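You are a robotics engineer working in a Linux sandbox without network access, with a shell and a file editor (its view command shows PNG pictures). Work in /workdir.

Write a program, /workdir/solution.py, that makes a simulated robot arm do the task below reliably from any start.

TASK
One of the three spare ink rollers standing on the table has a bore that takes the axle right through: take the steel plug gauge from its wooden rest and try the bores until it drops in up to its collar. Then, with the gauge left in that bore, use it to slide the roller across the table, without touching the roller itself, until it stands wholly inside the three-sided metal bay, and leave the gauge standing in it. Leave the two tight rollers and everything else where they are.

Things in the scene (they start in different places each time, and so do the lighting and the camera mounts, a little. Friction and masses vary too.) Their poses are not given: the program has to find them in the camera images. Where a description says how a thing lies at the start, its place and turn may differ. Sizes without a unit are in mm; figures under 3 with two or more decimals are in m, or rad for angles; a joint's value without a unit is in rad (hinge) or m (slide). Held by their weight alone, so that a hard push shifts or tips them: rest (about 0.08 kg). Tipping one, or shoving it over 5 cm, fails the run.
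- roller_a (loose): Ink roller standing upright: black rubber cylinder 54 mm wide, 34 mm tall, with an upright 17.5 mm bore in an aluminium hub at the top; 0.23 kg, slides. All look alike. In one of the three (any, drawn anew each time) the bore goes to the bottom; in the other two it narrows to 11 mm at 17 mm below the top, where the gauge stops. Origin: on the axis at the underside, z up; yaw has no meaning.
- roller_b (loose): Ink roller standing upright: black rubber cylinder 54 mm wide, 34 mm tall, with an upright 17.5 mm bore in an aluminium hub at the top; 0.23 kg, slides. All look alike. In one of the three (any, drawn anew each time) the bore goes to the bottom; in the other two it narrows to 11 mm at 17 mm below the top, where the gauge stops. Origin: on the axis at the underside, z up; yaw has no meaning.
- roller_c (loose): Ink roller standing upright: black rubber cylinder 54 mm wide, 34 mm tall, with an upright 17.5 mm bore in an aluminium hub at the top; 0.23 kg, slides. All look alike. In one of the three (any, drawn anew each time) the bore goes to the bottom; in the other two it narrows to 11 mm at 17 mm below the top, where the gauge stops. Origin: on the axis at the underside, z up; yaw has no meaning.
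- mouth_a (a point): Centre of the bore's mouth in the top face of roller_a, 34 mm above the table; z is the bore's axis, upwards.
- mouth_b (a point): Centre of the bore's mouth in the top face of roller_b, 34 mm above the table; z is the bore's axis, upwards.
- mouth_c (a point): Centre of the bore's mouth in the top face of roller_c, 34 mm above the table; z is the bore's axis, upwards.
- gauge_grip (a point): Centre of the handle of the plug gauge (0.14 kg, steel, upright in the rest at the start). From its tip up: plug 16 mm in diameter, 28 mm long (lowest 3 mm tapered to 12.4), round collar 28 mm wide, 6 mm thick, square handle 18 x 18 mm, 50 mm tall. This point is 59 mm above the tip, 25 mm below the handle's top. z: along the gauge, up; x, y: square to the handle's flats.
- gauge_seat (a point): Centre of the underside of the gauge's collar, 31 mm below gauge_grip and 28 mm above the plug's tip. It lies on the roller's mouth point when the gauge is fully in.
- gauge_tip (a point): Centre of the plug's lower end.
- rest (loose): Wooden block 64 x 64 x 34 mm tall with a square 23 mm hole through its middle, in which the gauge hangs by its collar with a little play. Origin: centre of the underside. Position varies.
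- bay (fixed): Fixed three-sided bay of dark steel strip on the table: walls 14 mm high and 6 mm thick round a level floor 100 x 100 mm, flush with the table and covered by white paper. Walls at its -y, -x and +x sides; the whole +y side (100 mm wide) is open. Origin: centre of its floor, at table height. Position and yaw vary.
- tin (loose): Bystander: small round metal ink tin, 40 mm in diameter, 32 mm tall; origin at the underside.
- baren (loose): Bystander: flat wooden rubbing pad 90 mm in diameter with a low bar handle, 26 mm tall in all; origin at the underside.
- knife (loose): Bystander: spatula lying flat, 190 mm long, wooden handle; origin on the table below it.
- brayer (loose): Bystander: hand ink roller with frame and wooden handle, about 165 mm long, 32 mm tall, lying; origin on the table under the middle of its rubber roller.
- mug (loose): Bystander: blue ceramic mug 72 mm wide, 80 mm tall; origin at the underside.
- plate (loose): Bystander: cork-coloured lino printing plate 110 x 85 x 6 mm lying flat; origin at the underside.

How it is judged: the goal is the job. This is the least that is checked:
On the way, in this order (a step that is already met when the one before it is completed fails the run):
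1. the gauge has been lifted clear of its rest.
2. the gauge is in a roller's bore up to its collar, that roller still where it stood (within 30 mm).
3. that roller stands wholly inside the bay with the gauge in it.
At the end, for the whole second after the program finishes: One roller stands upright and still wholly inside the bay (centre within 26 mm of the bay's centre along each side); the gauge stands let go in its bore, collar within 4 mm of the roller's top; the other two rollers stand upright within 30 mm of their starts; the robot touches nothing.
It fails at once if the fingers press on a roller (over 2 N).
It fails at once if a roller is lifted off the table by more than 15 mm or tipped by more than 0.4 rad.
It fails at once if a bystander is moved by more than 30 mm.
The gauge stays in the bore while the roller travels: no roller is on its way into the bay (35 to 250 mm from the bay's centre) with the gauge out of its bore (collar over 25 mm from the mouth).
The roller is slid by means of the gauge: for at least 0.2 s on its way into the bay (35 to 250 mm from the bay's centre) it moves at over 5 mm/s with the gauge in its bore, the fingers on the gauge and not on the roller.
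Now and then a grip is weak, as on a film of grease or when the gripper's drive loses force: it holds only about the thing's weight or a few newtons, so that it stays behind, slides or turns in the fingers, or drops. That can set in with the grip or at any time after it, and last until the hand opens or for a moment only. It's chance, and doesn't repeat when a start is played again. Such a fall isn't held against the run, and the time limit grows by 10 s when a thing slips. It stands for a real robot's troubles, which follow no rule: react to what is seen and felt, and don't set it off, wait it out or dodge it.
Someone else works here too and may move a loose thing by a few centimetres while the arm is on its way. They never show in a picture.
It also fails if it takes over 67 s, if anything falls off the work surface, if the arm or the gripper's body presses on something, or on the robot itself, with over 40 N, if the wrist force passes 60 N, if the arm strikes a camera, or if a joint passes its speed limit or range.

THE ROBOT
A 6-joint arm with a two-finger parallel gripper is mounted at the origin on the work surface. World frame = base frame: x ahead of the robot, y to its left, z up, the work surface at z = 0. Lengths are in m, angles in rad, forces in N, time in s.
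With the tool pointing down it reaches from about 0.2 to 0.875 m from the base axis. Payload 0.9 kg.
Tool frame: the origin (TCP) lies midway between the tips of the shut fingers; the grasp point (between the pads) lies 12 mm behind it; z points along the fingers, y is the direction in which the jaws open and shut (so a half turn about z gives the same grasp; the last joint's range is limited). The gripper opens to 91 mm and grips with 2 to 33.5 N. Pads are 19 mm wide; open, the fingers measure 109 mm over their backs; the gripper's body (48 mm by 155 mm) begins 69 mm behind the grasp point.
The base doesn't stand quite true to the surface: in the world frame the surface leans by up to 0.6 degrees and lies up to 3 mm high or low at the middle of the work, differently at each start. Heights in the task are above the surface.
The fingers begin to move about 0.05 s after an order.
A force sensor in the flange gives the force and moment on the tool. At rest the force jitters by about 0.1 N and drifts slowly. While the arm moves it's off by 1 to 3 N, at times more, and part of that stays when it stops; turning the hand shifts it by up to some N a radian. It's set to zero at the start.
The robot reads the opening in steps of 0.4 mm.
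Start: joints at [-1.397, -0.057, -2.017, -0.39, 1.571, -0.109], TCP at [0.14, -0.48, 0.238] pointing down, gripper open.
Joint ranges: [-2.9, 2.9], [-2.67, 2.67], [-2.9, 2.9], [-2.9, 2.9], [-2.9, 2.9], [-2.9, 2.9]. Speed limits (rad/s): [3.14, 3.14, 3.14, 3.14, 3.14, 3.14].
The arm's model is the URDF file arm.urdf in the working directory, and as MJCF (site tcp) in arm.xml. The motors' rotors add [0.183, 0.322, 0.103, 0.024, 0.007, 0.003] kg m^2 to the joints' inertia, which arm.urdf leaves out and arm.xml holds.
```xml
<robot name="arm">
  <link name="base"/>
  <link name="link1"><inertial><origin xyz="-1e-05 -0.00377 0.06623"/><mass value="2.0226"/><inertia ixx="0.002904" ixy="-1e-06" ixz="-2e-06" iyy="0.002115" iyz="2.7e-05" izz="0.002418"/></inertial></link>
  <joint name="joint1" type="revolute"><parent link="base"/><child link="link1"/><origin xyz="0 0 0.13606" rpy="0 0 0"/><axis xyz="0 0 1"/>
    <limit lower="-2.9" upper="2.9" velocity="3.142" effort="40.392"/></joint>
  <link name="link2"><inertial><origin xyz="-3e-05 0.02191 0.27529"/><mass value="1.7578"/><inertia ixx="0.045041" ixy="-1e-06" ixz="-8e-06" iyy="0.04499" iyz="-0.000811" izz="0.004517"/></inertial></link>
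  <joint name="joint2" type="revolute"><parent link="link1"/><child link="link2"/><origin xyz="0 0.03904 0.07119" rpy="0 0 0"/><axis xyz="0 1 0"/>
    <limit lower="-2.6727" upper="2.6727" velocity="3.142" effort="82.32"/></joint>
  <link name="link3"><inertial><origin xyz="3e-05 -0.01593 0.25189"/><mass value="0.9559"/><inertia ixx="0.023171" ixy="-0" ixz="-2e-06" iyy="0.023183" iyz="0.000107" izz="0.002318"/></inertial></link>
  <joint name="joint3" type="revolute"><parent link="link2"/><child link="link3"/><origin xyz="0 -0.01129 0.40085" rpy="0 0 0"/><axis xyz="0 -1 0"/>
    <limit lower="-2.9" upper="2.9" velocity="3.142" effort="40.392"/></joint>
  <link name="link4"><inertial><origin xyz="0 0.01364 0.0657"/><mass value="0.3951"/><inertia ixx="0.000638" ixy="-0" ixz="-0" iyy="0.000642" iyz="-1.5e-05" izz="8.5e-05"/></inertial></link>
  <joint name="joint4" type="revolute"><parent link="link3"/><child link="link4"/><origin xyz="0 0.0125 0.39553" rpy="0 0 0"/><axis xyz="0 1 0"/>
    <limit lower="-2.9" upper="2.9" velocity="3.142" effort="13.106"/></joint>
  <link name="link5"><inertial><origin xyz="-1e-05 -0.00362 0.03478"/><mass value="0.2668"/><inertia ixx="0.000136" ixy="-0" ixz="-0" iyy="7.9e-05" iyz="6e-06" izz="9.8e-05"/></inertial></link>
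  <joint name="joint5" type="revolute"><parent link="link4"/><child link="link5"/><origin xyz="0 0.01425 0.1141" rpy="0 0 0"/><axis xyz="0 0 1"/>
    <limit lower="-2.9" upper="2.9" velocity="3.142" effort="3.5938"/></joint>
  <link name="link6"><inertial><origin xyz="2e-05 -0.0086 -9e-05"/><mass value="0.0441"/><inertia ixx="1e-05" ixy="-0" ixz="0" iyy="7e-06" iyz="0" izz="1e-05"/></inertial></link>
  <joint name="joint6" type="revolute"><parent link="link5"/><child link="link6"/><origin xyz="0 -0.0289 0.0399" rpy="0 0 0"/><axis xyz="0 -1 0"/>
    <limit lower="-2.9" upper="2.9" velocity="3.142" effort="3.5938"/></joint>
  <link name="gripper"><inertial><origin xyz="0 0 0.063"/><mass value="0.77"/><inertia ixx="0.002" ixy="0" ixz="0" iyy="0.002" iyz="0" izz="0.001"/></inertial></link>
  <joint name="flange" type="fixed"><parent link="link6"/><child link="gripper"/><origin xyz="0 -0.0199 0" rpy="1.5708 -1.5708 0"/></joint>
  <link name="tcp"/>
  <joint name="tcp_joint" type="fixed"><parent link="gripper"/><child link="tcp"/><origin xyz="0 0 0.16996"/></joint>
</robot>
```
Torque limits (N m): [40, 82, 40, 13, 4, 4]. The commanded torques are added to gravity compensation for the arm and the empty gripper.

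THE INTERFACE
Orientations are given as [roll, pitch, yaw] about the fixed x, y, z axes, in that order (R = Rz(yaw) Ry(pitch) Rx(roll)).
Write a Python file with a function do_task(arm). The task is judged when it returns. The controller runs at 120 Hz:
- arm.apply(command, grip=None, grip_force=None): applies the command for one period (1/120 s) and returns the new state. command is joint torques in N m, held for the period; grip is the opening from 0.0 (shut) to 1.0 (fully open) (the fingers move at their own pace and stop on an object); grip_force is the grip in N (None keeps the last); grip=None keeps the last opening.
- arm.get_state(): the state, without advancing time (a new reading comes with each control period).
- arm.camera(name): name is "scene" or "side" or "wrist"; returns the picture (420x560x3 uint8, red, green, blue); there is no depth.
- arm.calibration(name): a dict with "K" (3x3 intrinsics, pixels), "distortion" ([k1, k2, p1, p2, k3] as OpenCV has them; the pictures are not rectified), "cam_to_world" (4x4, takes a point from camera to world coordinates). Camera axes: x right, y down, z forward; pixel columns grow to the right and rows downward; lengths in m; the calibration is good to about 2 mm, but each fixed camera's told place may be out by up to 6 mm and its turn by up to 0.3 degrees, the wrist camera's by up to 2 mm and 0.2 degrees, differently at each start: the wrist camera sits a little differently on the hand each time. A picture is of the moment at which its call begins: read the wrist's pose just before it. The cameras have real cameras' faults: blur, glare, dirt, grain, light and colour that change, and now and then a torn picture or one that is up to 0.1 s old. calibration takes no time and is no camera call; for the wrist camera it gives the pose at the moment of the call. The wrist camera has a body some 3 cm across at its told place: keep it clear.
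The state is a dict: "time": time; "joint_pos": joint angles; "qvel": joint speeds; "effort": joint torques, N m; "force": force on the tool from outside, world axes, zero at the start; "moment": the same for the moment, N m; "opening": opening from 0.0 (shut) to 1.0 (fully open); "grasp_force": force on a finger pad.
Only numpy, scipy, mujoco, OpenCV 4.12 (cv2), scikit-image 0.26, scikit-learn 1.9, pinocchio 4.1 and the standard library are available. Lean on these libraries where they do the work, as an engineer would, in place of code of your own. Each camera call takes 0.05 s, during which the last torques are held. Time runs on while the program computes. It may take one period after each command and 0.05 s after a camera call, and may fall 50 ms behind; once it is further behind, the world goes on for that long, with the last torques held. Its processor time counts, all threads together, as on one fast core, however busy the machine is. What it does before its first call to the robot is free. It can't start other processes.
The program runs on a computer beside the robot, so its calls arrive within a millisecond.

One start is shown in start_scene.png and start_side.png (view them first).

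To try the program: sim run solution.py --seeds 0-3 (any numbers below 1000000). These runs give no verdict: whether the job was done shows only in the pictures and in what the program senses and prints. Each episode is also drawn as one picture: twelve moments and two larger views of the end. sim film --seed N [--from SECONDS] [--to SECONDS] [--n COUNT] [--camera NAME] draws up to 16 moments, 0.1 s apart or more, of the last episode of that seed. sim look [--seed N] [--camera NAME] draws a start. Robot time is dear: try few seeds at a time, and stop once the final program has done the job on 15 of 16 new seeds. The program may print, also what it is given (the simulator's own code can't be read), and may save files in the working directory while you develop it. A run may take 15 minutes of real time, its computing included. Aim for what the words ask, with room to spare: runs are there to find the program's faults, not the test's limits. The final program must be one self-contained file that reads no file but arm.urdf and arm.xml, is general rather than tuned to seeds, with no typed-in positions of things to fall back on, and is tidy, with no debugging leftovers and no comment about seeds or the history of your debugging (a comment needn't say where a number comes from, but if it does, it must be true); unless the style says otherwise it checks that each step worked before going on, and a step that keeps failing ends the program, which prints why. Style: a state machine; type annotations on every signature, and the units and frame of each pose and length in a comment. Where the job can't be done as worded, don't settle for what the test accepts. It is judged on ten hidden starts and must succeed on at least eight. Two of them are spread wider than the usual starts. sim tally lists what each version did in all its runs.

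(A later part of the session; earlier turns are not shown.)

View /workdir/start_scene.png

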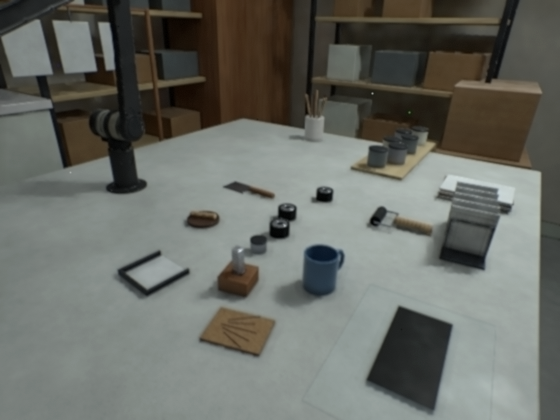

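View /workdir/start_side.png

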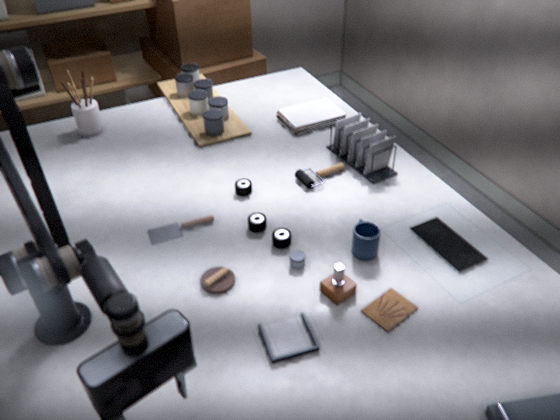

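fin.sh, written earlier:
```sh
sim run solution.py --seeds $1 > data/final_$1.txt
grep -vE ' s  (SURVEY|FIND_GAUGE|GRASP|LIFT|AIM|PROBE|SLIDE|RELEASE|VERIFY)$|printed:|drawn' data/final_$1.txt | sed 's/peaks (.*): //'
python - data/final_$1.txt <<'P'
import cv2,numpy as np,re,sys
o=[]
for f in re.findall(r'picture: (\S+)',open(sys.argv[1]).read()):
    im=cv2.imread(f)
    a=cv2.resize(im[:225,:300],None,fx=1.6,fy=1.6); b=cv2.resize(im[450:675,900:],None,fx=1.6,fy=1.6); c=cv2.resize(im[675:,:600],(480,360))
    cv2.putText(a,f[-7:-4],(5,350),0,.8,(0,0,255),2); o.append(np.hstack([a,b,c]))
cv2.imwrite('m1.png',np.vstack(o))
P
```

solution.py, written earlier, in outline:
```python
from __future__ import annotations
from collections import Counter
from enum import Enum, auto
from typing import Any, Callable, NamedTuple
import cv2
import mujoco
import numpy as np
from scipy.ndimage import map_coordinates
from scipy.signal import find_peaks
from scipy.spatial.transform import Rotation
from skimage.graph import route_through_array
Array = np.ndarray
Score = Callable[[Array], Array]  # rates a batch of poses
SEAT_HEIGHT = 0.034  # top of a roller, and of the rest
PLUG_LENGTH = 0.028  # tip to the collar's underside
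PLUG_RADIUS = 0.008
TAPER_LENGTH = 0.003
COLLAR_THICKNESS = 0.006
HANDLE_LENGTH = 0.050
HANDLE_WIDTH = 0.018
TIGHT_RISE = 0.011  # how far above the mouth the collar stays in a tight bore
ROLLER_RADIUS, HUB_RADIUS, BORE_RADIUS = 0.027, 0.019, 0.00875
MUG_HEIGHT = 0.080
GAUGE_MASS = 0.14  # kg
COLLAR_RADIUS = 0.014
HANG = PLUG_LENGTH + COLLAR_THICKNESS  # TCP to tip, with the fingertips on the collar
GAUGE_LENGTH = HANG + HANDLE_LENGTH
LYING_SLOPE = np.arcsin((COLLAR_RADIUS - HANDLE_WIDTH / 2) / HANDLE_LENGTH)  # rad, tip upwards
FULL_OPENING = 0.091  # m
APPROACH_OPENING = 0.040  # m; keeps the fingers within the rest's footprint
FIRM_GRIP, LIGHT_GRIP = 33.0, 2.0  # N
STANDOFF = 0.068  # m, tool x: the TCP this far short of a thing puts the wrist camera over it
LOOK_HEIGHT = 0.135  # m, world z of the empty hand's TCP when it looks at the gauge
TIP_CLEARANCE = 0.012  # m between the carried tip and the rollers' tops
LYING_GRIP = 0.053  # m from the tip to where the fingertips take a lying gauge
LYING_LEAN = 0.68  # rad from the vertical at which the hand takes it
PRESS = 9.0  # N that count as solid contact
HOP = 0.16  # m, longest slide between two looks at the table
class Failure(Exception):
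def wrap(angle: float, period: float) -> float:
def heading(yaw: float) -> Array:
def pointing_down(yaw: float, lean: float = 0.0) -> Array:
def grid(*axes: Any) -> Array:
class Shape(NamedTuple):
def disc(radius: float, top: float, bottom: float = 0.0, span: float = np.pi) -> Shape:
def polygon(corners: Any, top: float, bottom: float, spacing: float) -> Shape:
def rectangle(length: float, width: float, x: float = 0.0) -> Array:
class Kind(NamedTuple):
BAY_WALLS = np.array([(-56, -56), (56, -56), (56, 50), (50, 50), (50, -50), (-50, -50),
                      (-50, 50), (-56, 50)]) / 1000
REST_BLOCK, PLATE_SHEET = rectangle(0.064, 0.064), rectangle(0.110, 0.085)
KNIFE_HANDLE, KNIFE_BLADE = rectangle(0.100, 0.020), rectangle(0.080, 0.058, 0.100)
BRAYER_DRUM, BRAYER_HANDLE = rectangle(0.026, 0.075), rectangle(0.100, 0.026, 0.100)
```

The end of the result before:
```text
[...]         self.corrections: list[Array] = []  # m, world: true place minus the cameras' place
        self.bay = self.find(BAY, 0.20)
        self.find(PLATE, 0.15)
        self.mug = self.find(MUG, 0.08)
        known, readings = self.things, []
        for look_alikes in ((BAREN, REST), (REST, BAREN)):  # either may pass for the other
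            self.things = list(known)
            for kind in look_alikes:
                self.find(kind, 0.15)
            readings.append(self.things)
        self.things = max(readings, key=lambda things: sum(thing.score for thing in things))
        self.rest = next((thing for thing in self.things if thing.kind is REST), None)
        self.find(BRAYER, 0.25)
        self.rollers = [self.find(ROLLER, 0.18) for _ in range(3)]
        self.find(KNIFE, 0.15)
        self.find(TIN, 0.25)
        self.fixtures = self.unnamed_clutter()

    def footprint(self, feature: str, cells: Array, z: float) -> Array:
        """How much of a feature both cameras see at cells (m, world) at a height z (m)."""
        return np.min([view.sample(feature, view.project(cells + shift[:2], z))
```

```bash
cd /workdir && python - <<'E'
import pickle,numpy as np,cv2
from solution import *
S=pickle.load(open('data/starts.pkl','rb')); G=pickle.load(open('data/truth.pkl','rb'))
for k in('BAY','REST','ROLLER'):
    P=np.array([p for R in G.values() for n,p,_ in R if n==k]); print(k,P.min(0).round(2),P.max(0).round(2))
v=View(*S[301][1]); print(v.project(np.array([[[.33,-.40],[.27,-.46],[.27,-.3],[.33,-.25]]]),0).round())
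E
md5sum solution.py; bash dev/fin.sh 301,400-402
```

View /workdir/m1.png

```text
BAY [ 0.38 -0.34 -0.25] [ 0.52 -0.21  0.22]
REST [ 0.57 -0.25 -0.1 ] [ 0.7  -0.08  1.44]
ROLLER [ 0.51 -0.04  0.  ] [0.68 0.39 0.  ]
[[[248. 397.]
  [230. 434.]
  [206. 368.]
  [225. 341.]]]
17c3d577549905ec76c0a04347772d14  solution.py
seed 301: ran (31.69 s, 2.33 s of it while the program computed)
  {'wrist_N': 9.59, 'joint_speed': 0.57}
     12.5 s  the collar stops 11 mm above the mouth
     17.3 s  the collar stops 0 mm above the mouth
     30.4 s  done: the roller stands in the bay with the gauge in it
seed 400: ran (32.51 s, 2.47 s of it while the program computed)
  {'wrist_N': 8.13, 'joint_speed': 0.57}
     12.2 s  the collar stops 11 mm above the mouth
     16.7 s  the collar stops 1 mm above the mouth
     31.2 s  done: the roller stands in the bay with the gauge in it
seed 401: ran (32.8 s, 2.35 s of it while the program computed)
  {'wrist_N': 8.57, 'joint_speed': 0.57}
      8.5 s  the grip failed on the way
      8.5 s  REGRIP
     13.6 s  the collar stops 11 mm above the mouth
     18.2 s  the collar stops 1 mm above the mouth
     31.5 s  done: the roller stands in the bay with the gauge in it
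seed 402: ran (38.35 s, 2.67 s of it while the program computed)
  {'wrist_N': 9.56, 'joint_speed': 0.57}
     12.7 s  the collar stops 9 mm above the mouth
     16.7 s  the collar stops 11 mm above the mouth
     21.5 s  the collar stops -1 mm above the mouth
     37.0 s  done: the roller stands in the bay with the gauge in it
4 run
```

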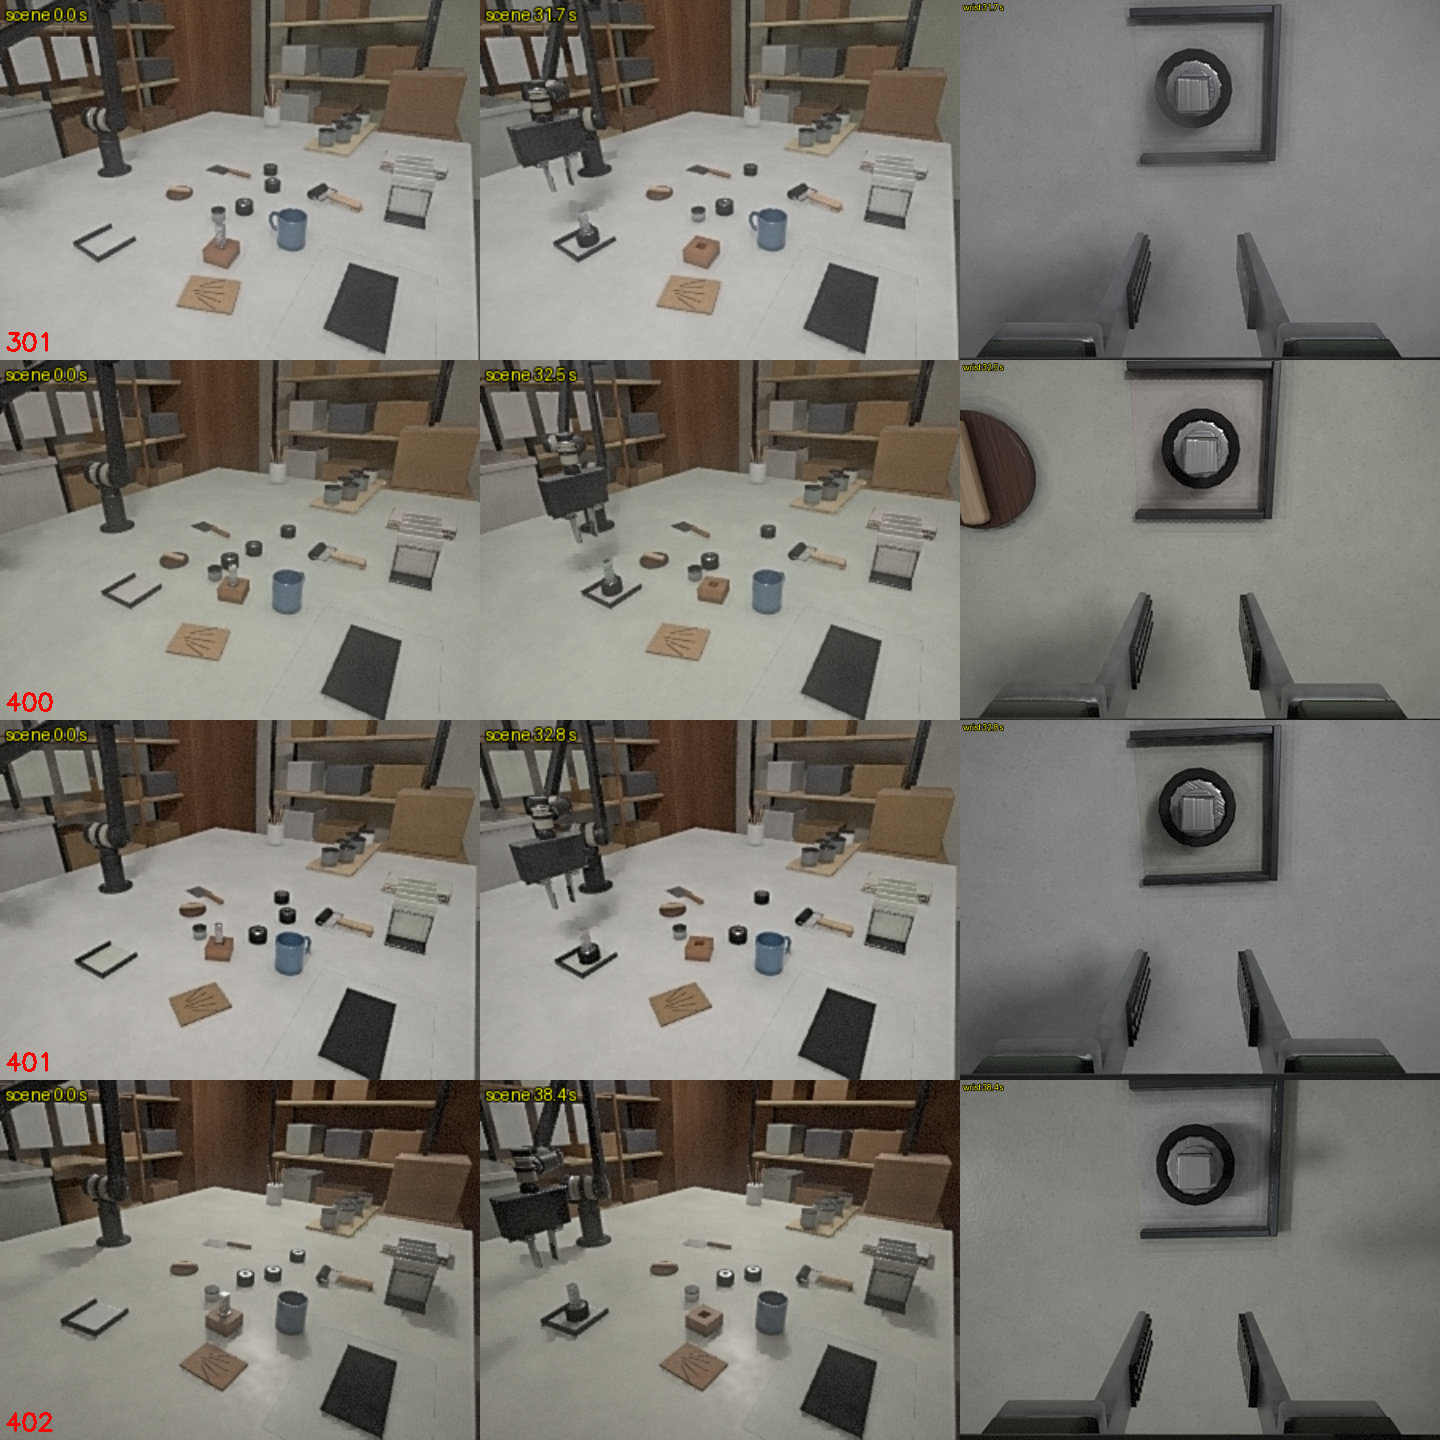

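```bash
cd /workdir && bash dev/fin.sh 403-406
```

View /workdir/m1.png

```text
seed 403: ran (30.11 s, 1.64 s of it while the program computed)
  {'wrist_N': 8.51, 'joint_speed': 0.57}
     11.6 s  the collar stops -0 mm above the mouth
     28.8 s  done: the roller stands in the bay with the gauge in it
seed 404: ran (22.12 s, 1.73 s of it while the program computed)
  {'wrist_N': 8.66, 'joint_speed': 0.57}
      6.9 s  the grip is weak
      6.9 s  REGRIP
     13.2 s  the collar stops 0 mm above the mouth
     20.8 s  done: the roller stands in the bay with the gauge in it
seed 405: ran (40.58 s, 1.9 s of it while the program computed)
  {'wrist_N': 10.02, 'joint_speed': 0.57}
     11.9 s  the collar stops 10 mm above the mouth
     16.5 s  the collar stops 10 mm above the mouth
     21.1 s  the collar stops 0 mm above the mouth
     39.3 s  done: the roller stands in the bay with the gauge in it
seed 406: ran (23.0 s, 1.6 s of it while the program computed)
  {'wrist_N': 8.42, 'joint_speed': 0.56}
     12.2 s  the collar stops 2 mm above the mouth
     21.7 s  done: the roller stands in the bay with the gauge in it
4 run
```

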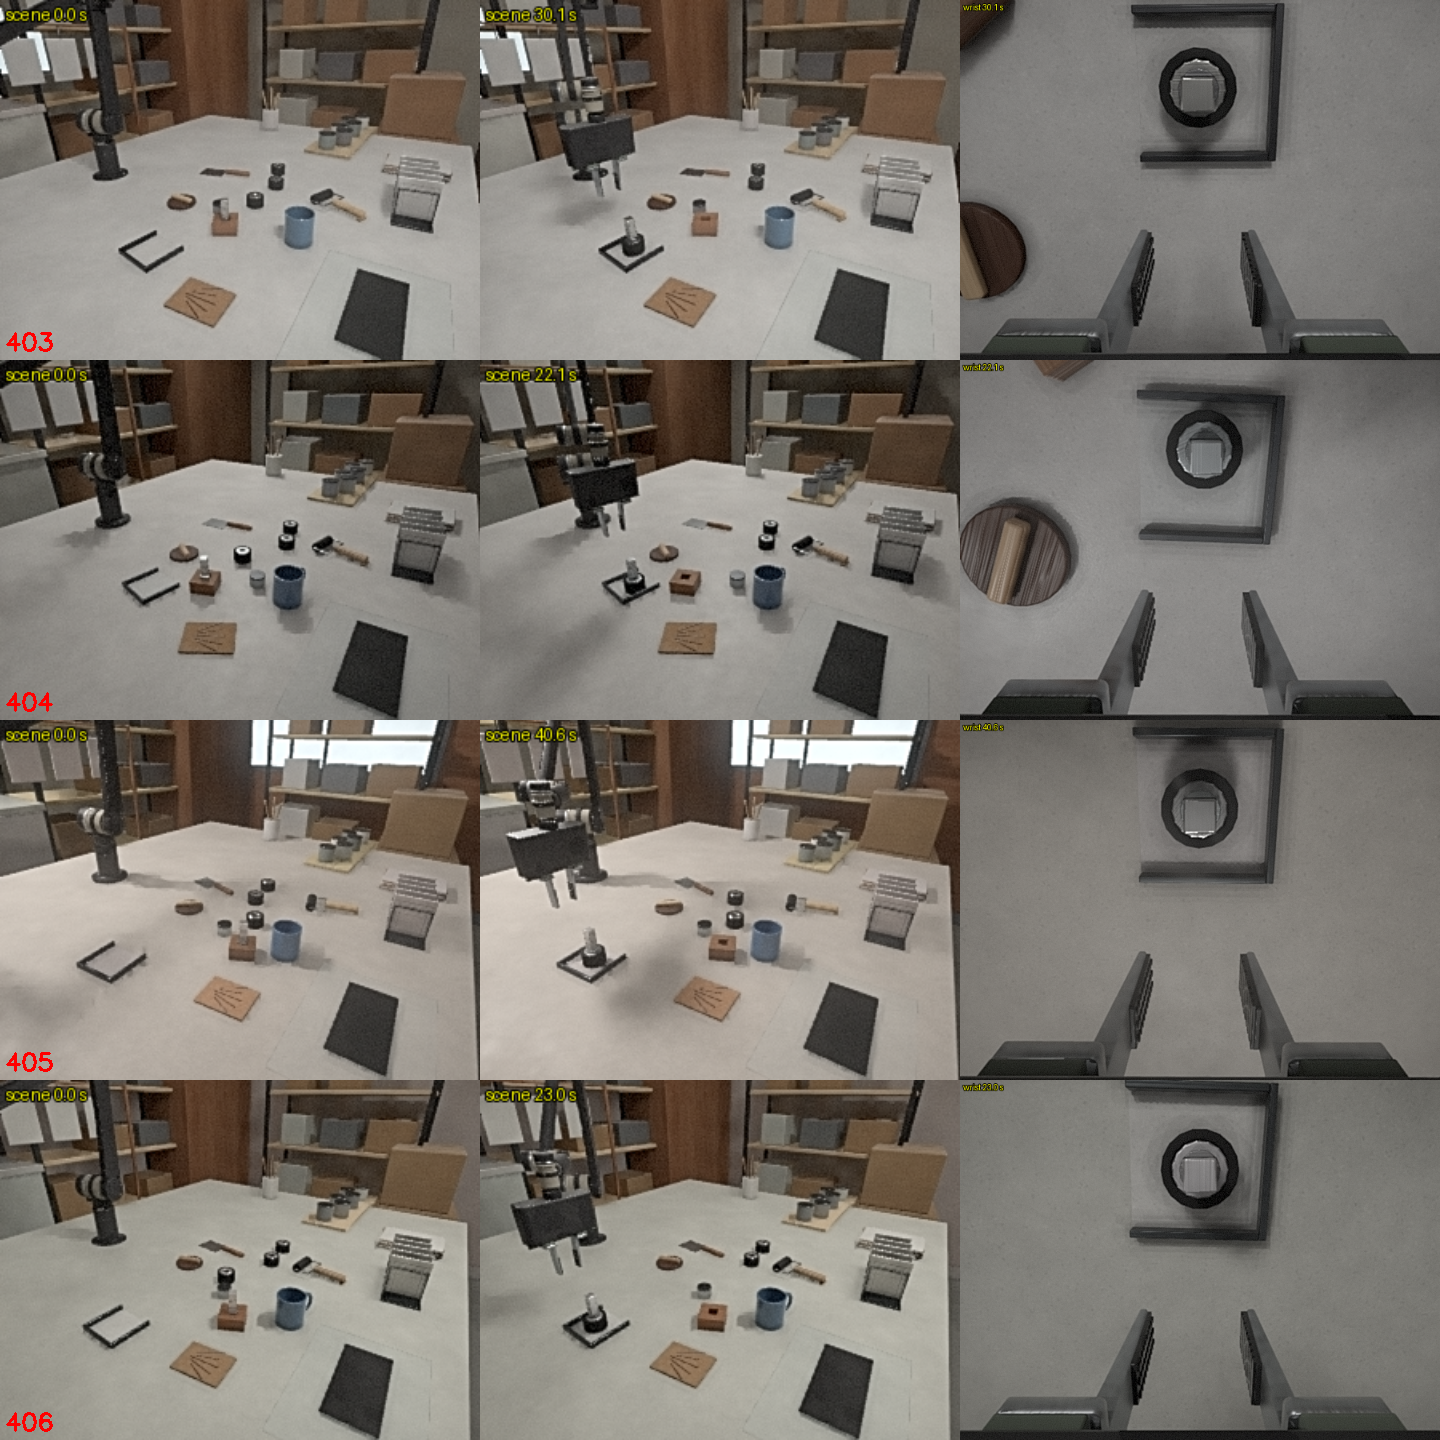

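```bash
cd /workdir && bash dev/fin.sh 407-410
```

View /workdir/m1.png

```text
seed 407: ran (34.48 s, 1.68 s of it while the program computed)
  {'wrist_N': 10.12, 'joint_speed': 0.57}
     11.7 s  the collar stops 10 mm above the mouth
     16.4 s  the collar stops -0 mm above the mouth
     33.2 s  done: the roller stands in the bay with the gauge in it
seed 408: ran (30.04 s, 1.4 s of it while the program computed)
  {'wrist_N': 8.42, 'joint_speed': 0.57}
     11.7 s  the collar stops 12 mm above the mouth
     16.4 s  the collar stops 2 mm above the mouth
     28.7 s  done: the roller stands in the bay with the gauge in it
seed 409: ran (42.23 s, 2.75 s of it while the program computed)
  {'wrist_N': 8.78, 'joint_speed': 0.57}
     13.3 s  the collar stops 10 mm above the mouth
     17.9 s  the collar stops 11 mm above the mouth
     22.8 s  the collar stops 1 mm above the mouth
     40.9 s  done: the roller stands in the bay with the gauge in it
seed 410: ran (34.08 s, 1.27 s of it while the program computed)
  {'wrist_N': 8.22, 'joint_speed': 0.57}
     11.7 s  the collar stops 1 mm above the mouth
     32.8 s  done: the roller stands in the bay with the gauge in it
4 run
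```

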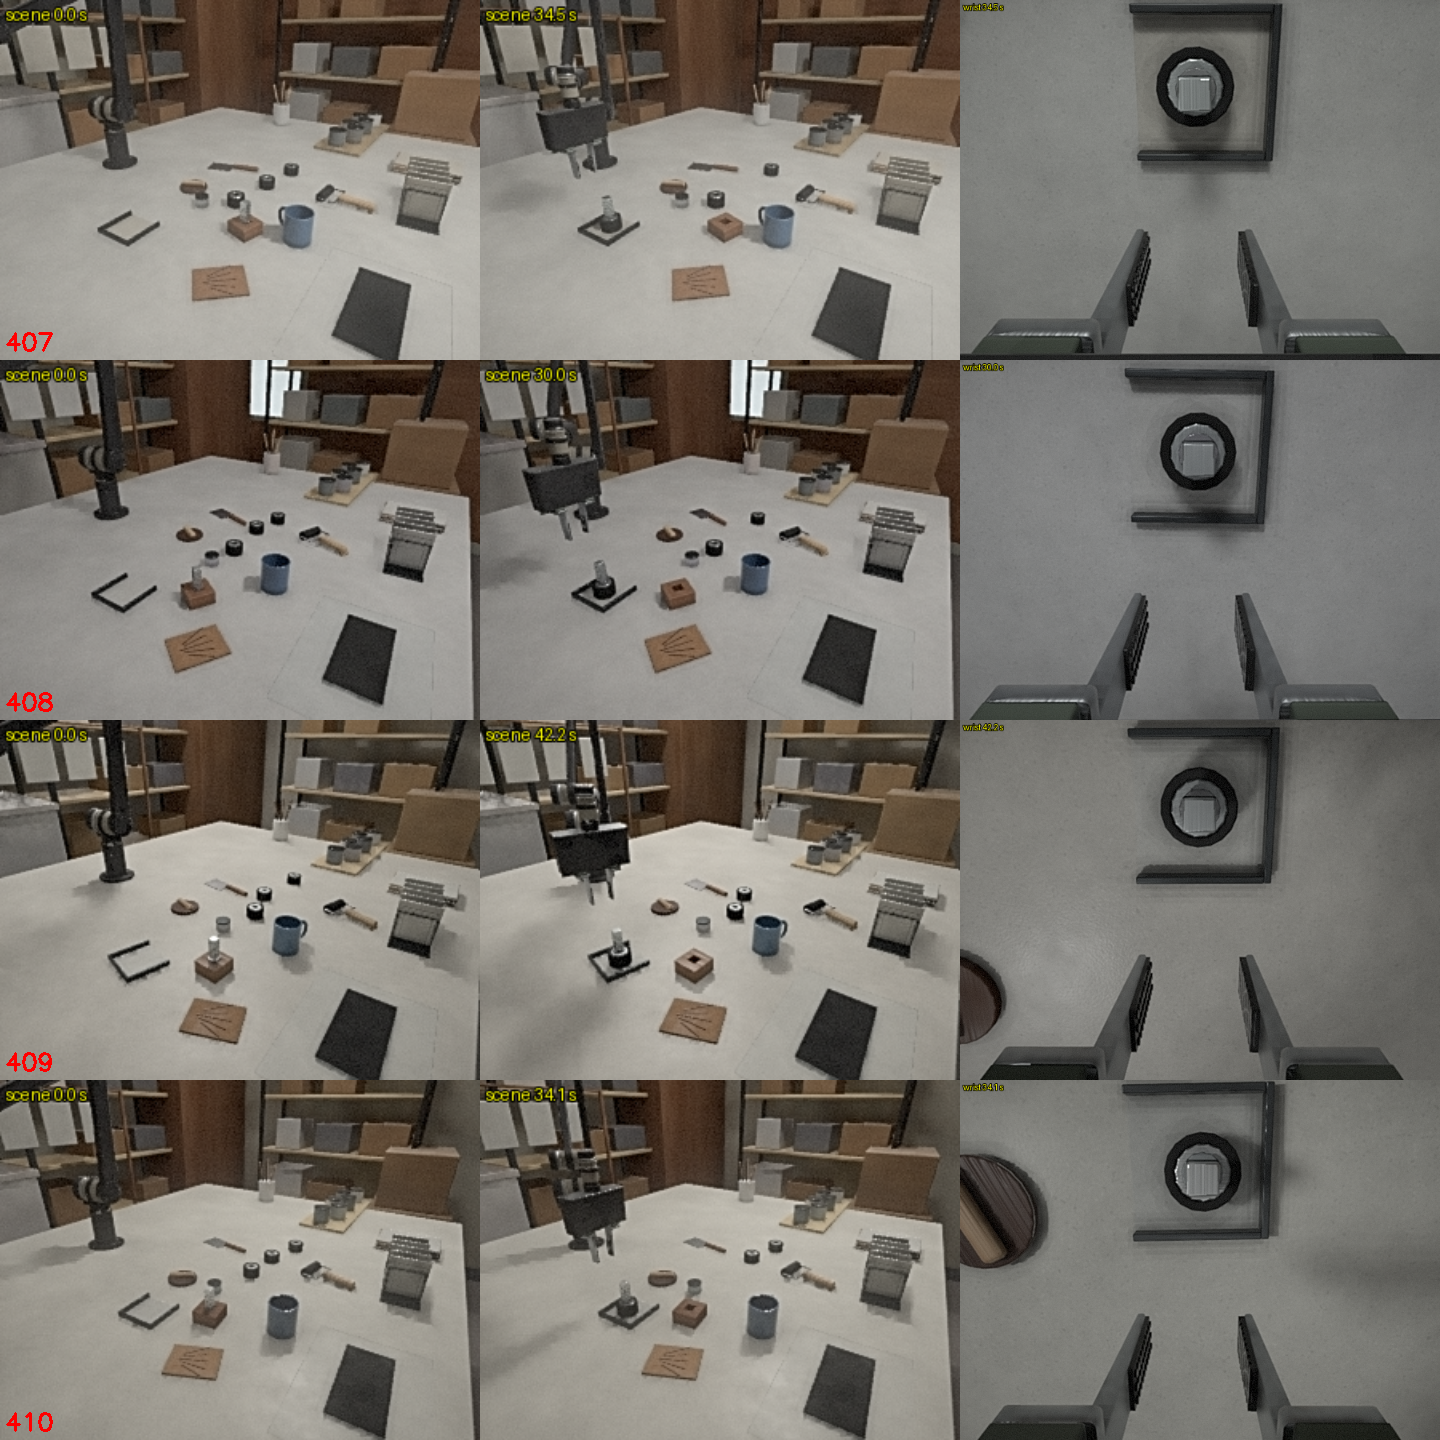

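```bash
cd /workdir && md5sum solution.py; ls dev/hook.py data/final_41* 2>&1; [ -s data/final_411-415.txt ] && cat data/final_411-415.txt || bash dev/fin.sh 411-415
```

View /workdir/m1.png

```text
17c3d577549905ec76c0a04347772d14  solution.py
ls: cannot access 'dev/hook.py': No such file or directory
ls: cannot access 'data/final_41*': No such file or directory
seed 411: ran (31.73 s, 2.09 s of it while the program computed)
  {'wrist_N': 8.83, 'joint_speed': 0.57}
     13.1 s  the collar stops 9 mm above the mouth
     17.5 s  the collar stops 0 mm above the mouth
     30.4 s  done: the roller stands in the bay with the gauge in it
seed 412: ran (26.65 s, 1.94 s of it while the program computed)
  {'wrist_N': 8.66, 'joint_speed': 0.57}
     12.4 s  the collar stops 2 mm above the mouth
     25.4 s  done: the roller stands in the bay with the gauge in it
seed 413: ran (40.18 s, 1.73 s of it while the program computed)
  {'wrist_N': 8.97, 'joint_speed': 0.57}
     11.0 s  the collar stops 11 mm above the mouth
     15.9 s  the collar stops 12 mm above the mouth
     20.5 s  the collar stops 1 mm above the mouth
     38.9 s  done: the roller stands in the bay with the gauge in it
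seed 414: ran (23.32 s, 1.79 s of it while the program computed)
  {'wrist_N': 8.7, 'joint_speed': 0.57}
     12.3 s  the collar stops -1 mm above the mouth
     22.0 s  done: the roller stands in the bay with the gauge in it
seed 415: ran (25.37 s, 1.9 s of it while the program computed)
  {'wrist_N': 8.37, 'joint_speed': 0.57}
     10.2 s  the roller has been moved
     13.5 s  the collar stops 0 mm above the mouth
     24.1 s  done: the roller stands in the bay with the gauge in it
5 run
```

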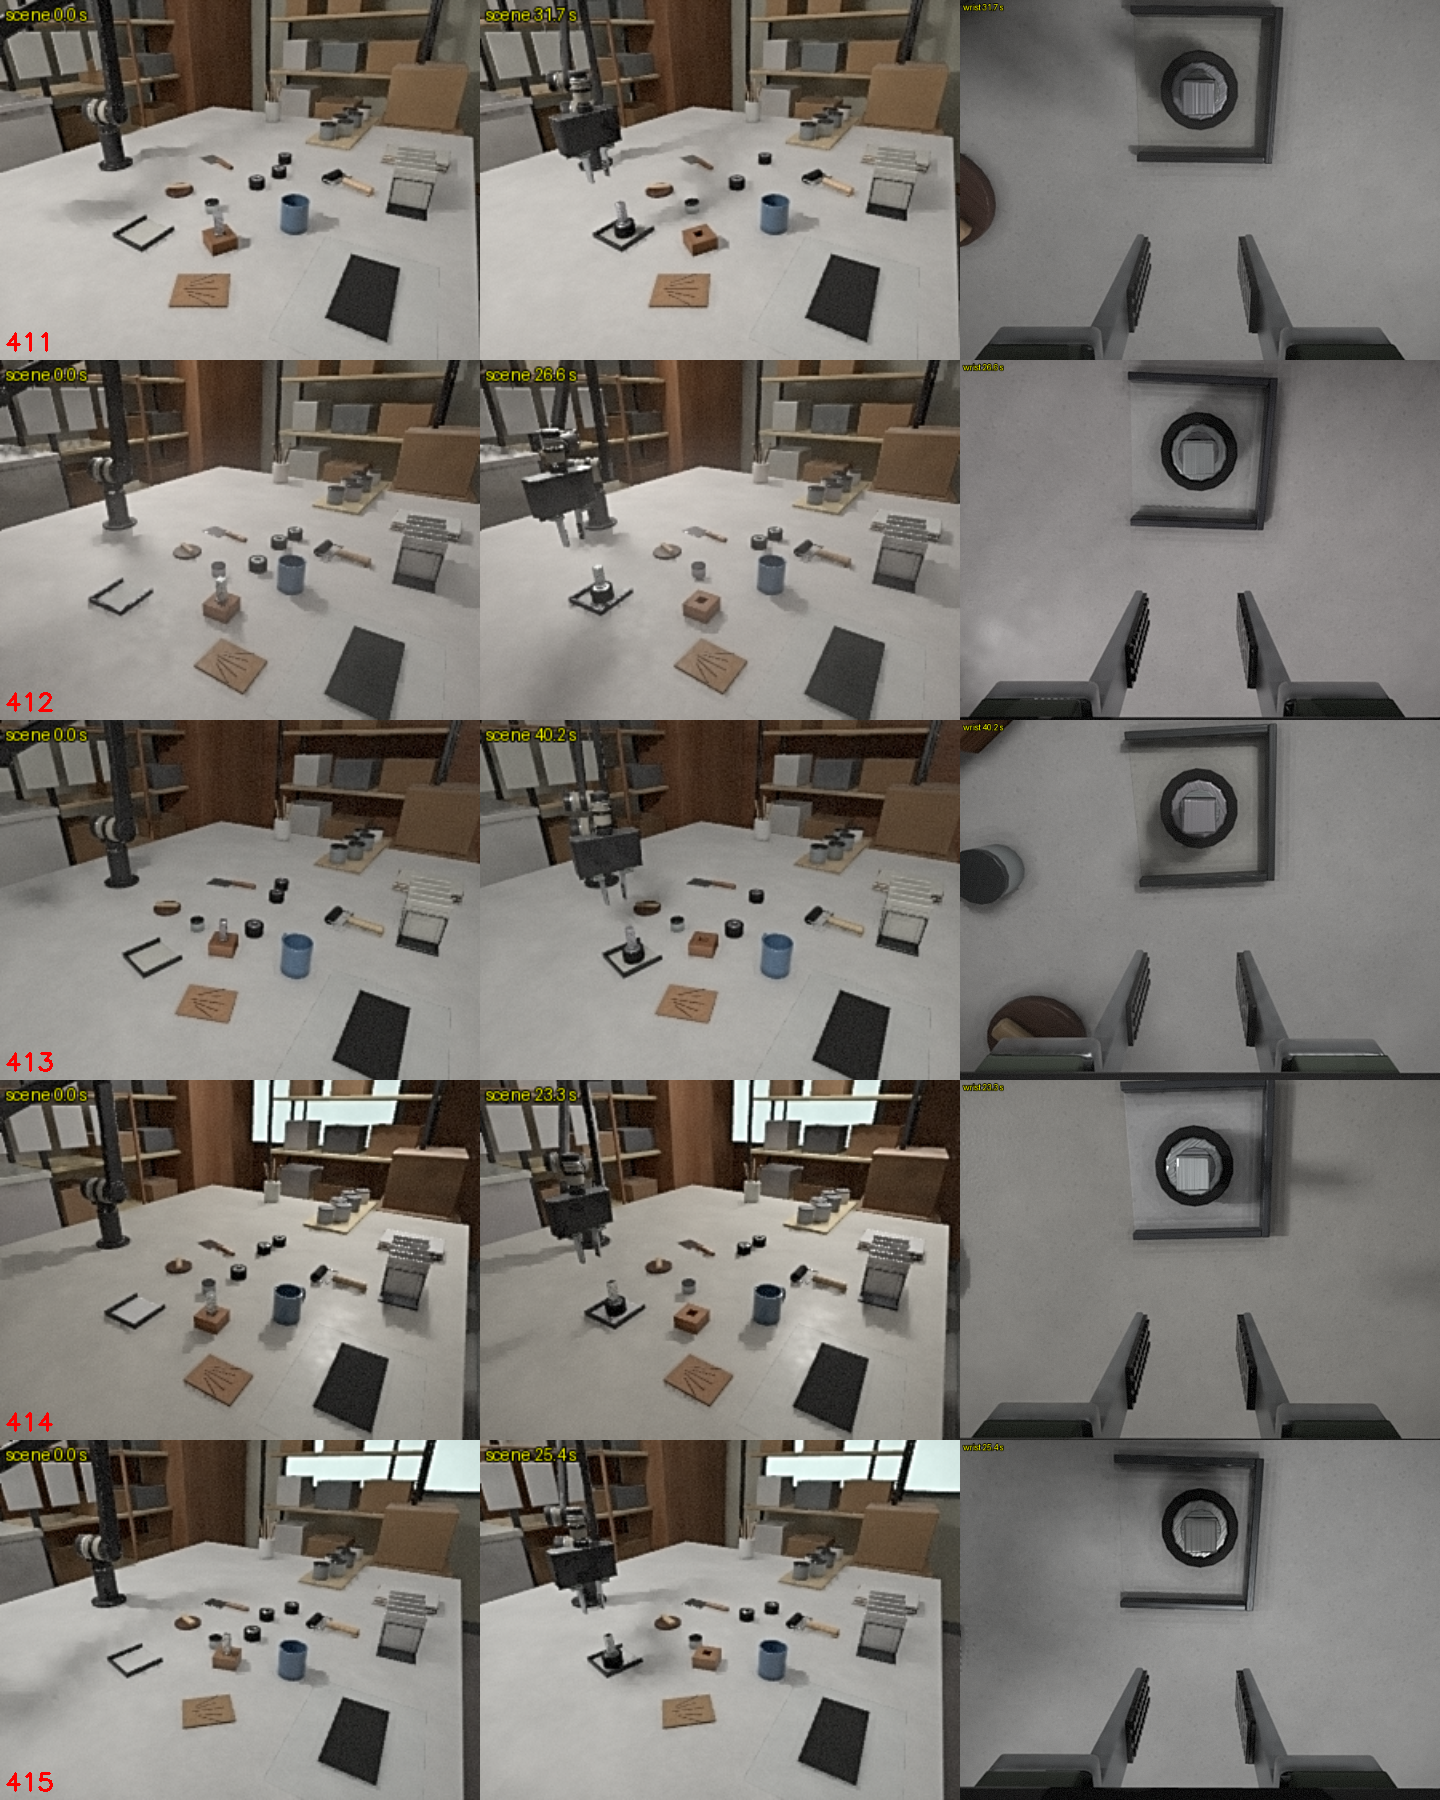

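```bash
cd /workdir && md5sum solution.py; sim tally | tail -n 40; grep -nE 'seed|debug|TODO|open\(|"#' solution.py; grep -n 'print(' solution.py | grep -v footprint; wc -l solution.py; python - <<'E'
import ast
t=ast.parse(open('solution.py').read())
print([n.name for n in ast.walk(t) if isinstance(n,ast.FunctionDef) and (n.returns is None or any(a.annotation is None and a.arg!='self' for a in n.args.args))])
E
```

```text
17c3d577549905ec76c0a04347772d14  solution.py
version 1, dev/p0.py: 1 runs, on seeds 1; peak wrist force 0 N, highest fall 0 mm
version 2, dev/p1.py: 2 runs, on seeds 1-2; peak wrist force 2 N, highest fall 0 mm
version 3, dev/p2.py: 20 runs, on seeds 2-21; peak wrist force 0 N, highest fall 0 mm
version 4, dev/p3.py: 4 runs, on seeds 3,5,12,21; peak wrist force 92 N, highest fall 0 mm
version 5, dev/p3.py: 4 runs, on seeds 3,8,12,16; peak wrist force 3 N, highest fall 0 mm
version 6, dev/rec.py: 47 runs, on seeds 0-11,21-38,105,109,301; peak wrist force 48 N, highest fall 39 mm
version 7, solution.py: 10 runs, on seeds 100-109; peak wrist force 9 N, highest fall 0 mm
version 8, solution.py: 4 runs, on seeds 200-203; peak wrist force 9 N, highest fall 0 mm
version 9, solution.py: 4 runs, on seeds 300-303; peak wrist force 9 N, highest fall 0 mm
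version 10, solution.py as it stands: 17 runs, on seeds 301,400-415; peak wrist force 10 N, highest fall 0 mm
783:        print(f"{self.robot.state['time']:5.1f} s  {text}")
1234 solution.py
[]
```

```bash
cd /workdir && for f in data/d_5*.txt data/e_8*.txt; do echo $f; grep -E '^seed [0-9]+:|wrist_N|inject|STOPPED|done:' $f | sed 's/peaks (.*): //' | cut -c1-150; done; python - <<'E'
import pickle,glob,numpy as np
for f in sorted(glob.glob('data/[abdefghijk]_*.pk')):
    l=pickle.load(open(f,'rb'))[0]; m=np.linalg.norm(l[:,7:10],axis=1).max()
    if m>25: print(f,round(m))
E
```

```text
data/d_5,6,8,21.txt
seed 5: ran (13.73 s, 0.88 s of it while the program computed)
  {'wrist_N': 8.73, 'joint_speed': 0.39}
    inject at 8.02
     12.4 s  STOPPED end
seed 6: ran (14.06 s, 1.01 s of it while the program computed)
  {'wrist_N': 8.23, 'joint_speed': 0.39}
    inject at 8.3
     12.8 s  STOPPED end
seed 8: ran (13.62 s, 0.85 s of it while the program computed)
  {'wrist_N': 8.65, 'joint_speed': 0.41}
    inject at 7.82
     12.3 s  STOPPED end
seed 21: ran (13.69 s, 0.83 s of it while the program computed)
  {'wrist_N': 8.27, 'joint_speed': 0.37}
    inject at 7.9
     12.4 s  STOPPED end
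data/e_8,21,30,31.txt
seed 8: stopped at 11.40 s: joint 4 passed its speed limit (11.4 s, 1.26 s of it while the program computed)
  {'wrist_N': 8.39, 'joint_speed': 1.11}
    inject at 7.82
seed 21: ran (49.24 s, 1.19 s of it while the program computed)
  {'wrist_N': 11.59, 'joint_speed': 0.69}
    inject at 7.89
     47.9 s  done: the roller stands in the bay with the gauge in it
seed 30: stopped at 12.56 s: joint 4 passed its speed limit (12.56 s, 1.21 s of it while the program computed)
  {'wrist_N': 33.62, 'joint_speed': 1.12}
    inject at 8.29
seed 31: stopped at 18.62 s: joint 5 passed its speed limit (18.62 s, 1.05 s of it while the program computed)
  {'wrist_N': 47.78, 'joint_speed': 1.11}
    inject at 8.06
data/e_30.pk 50
data/e_31.pk 65
data/g_08.pk 28
data/g_33.pk 38
data/g_35.pk 30
data/k_38.pk 34
```

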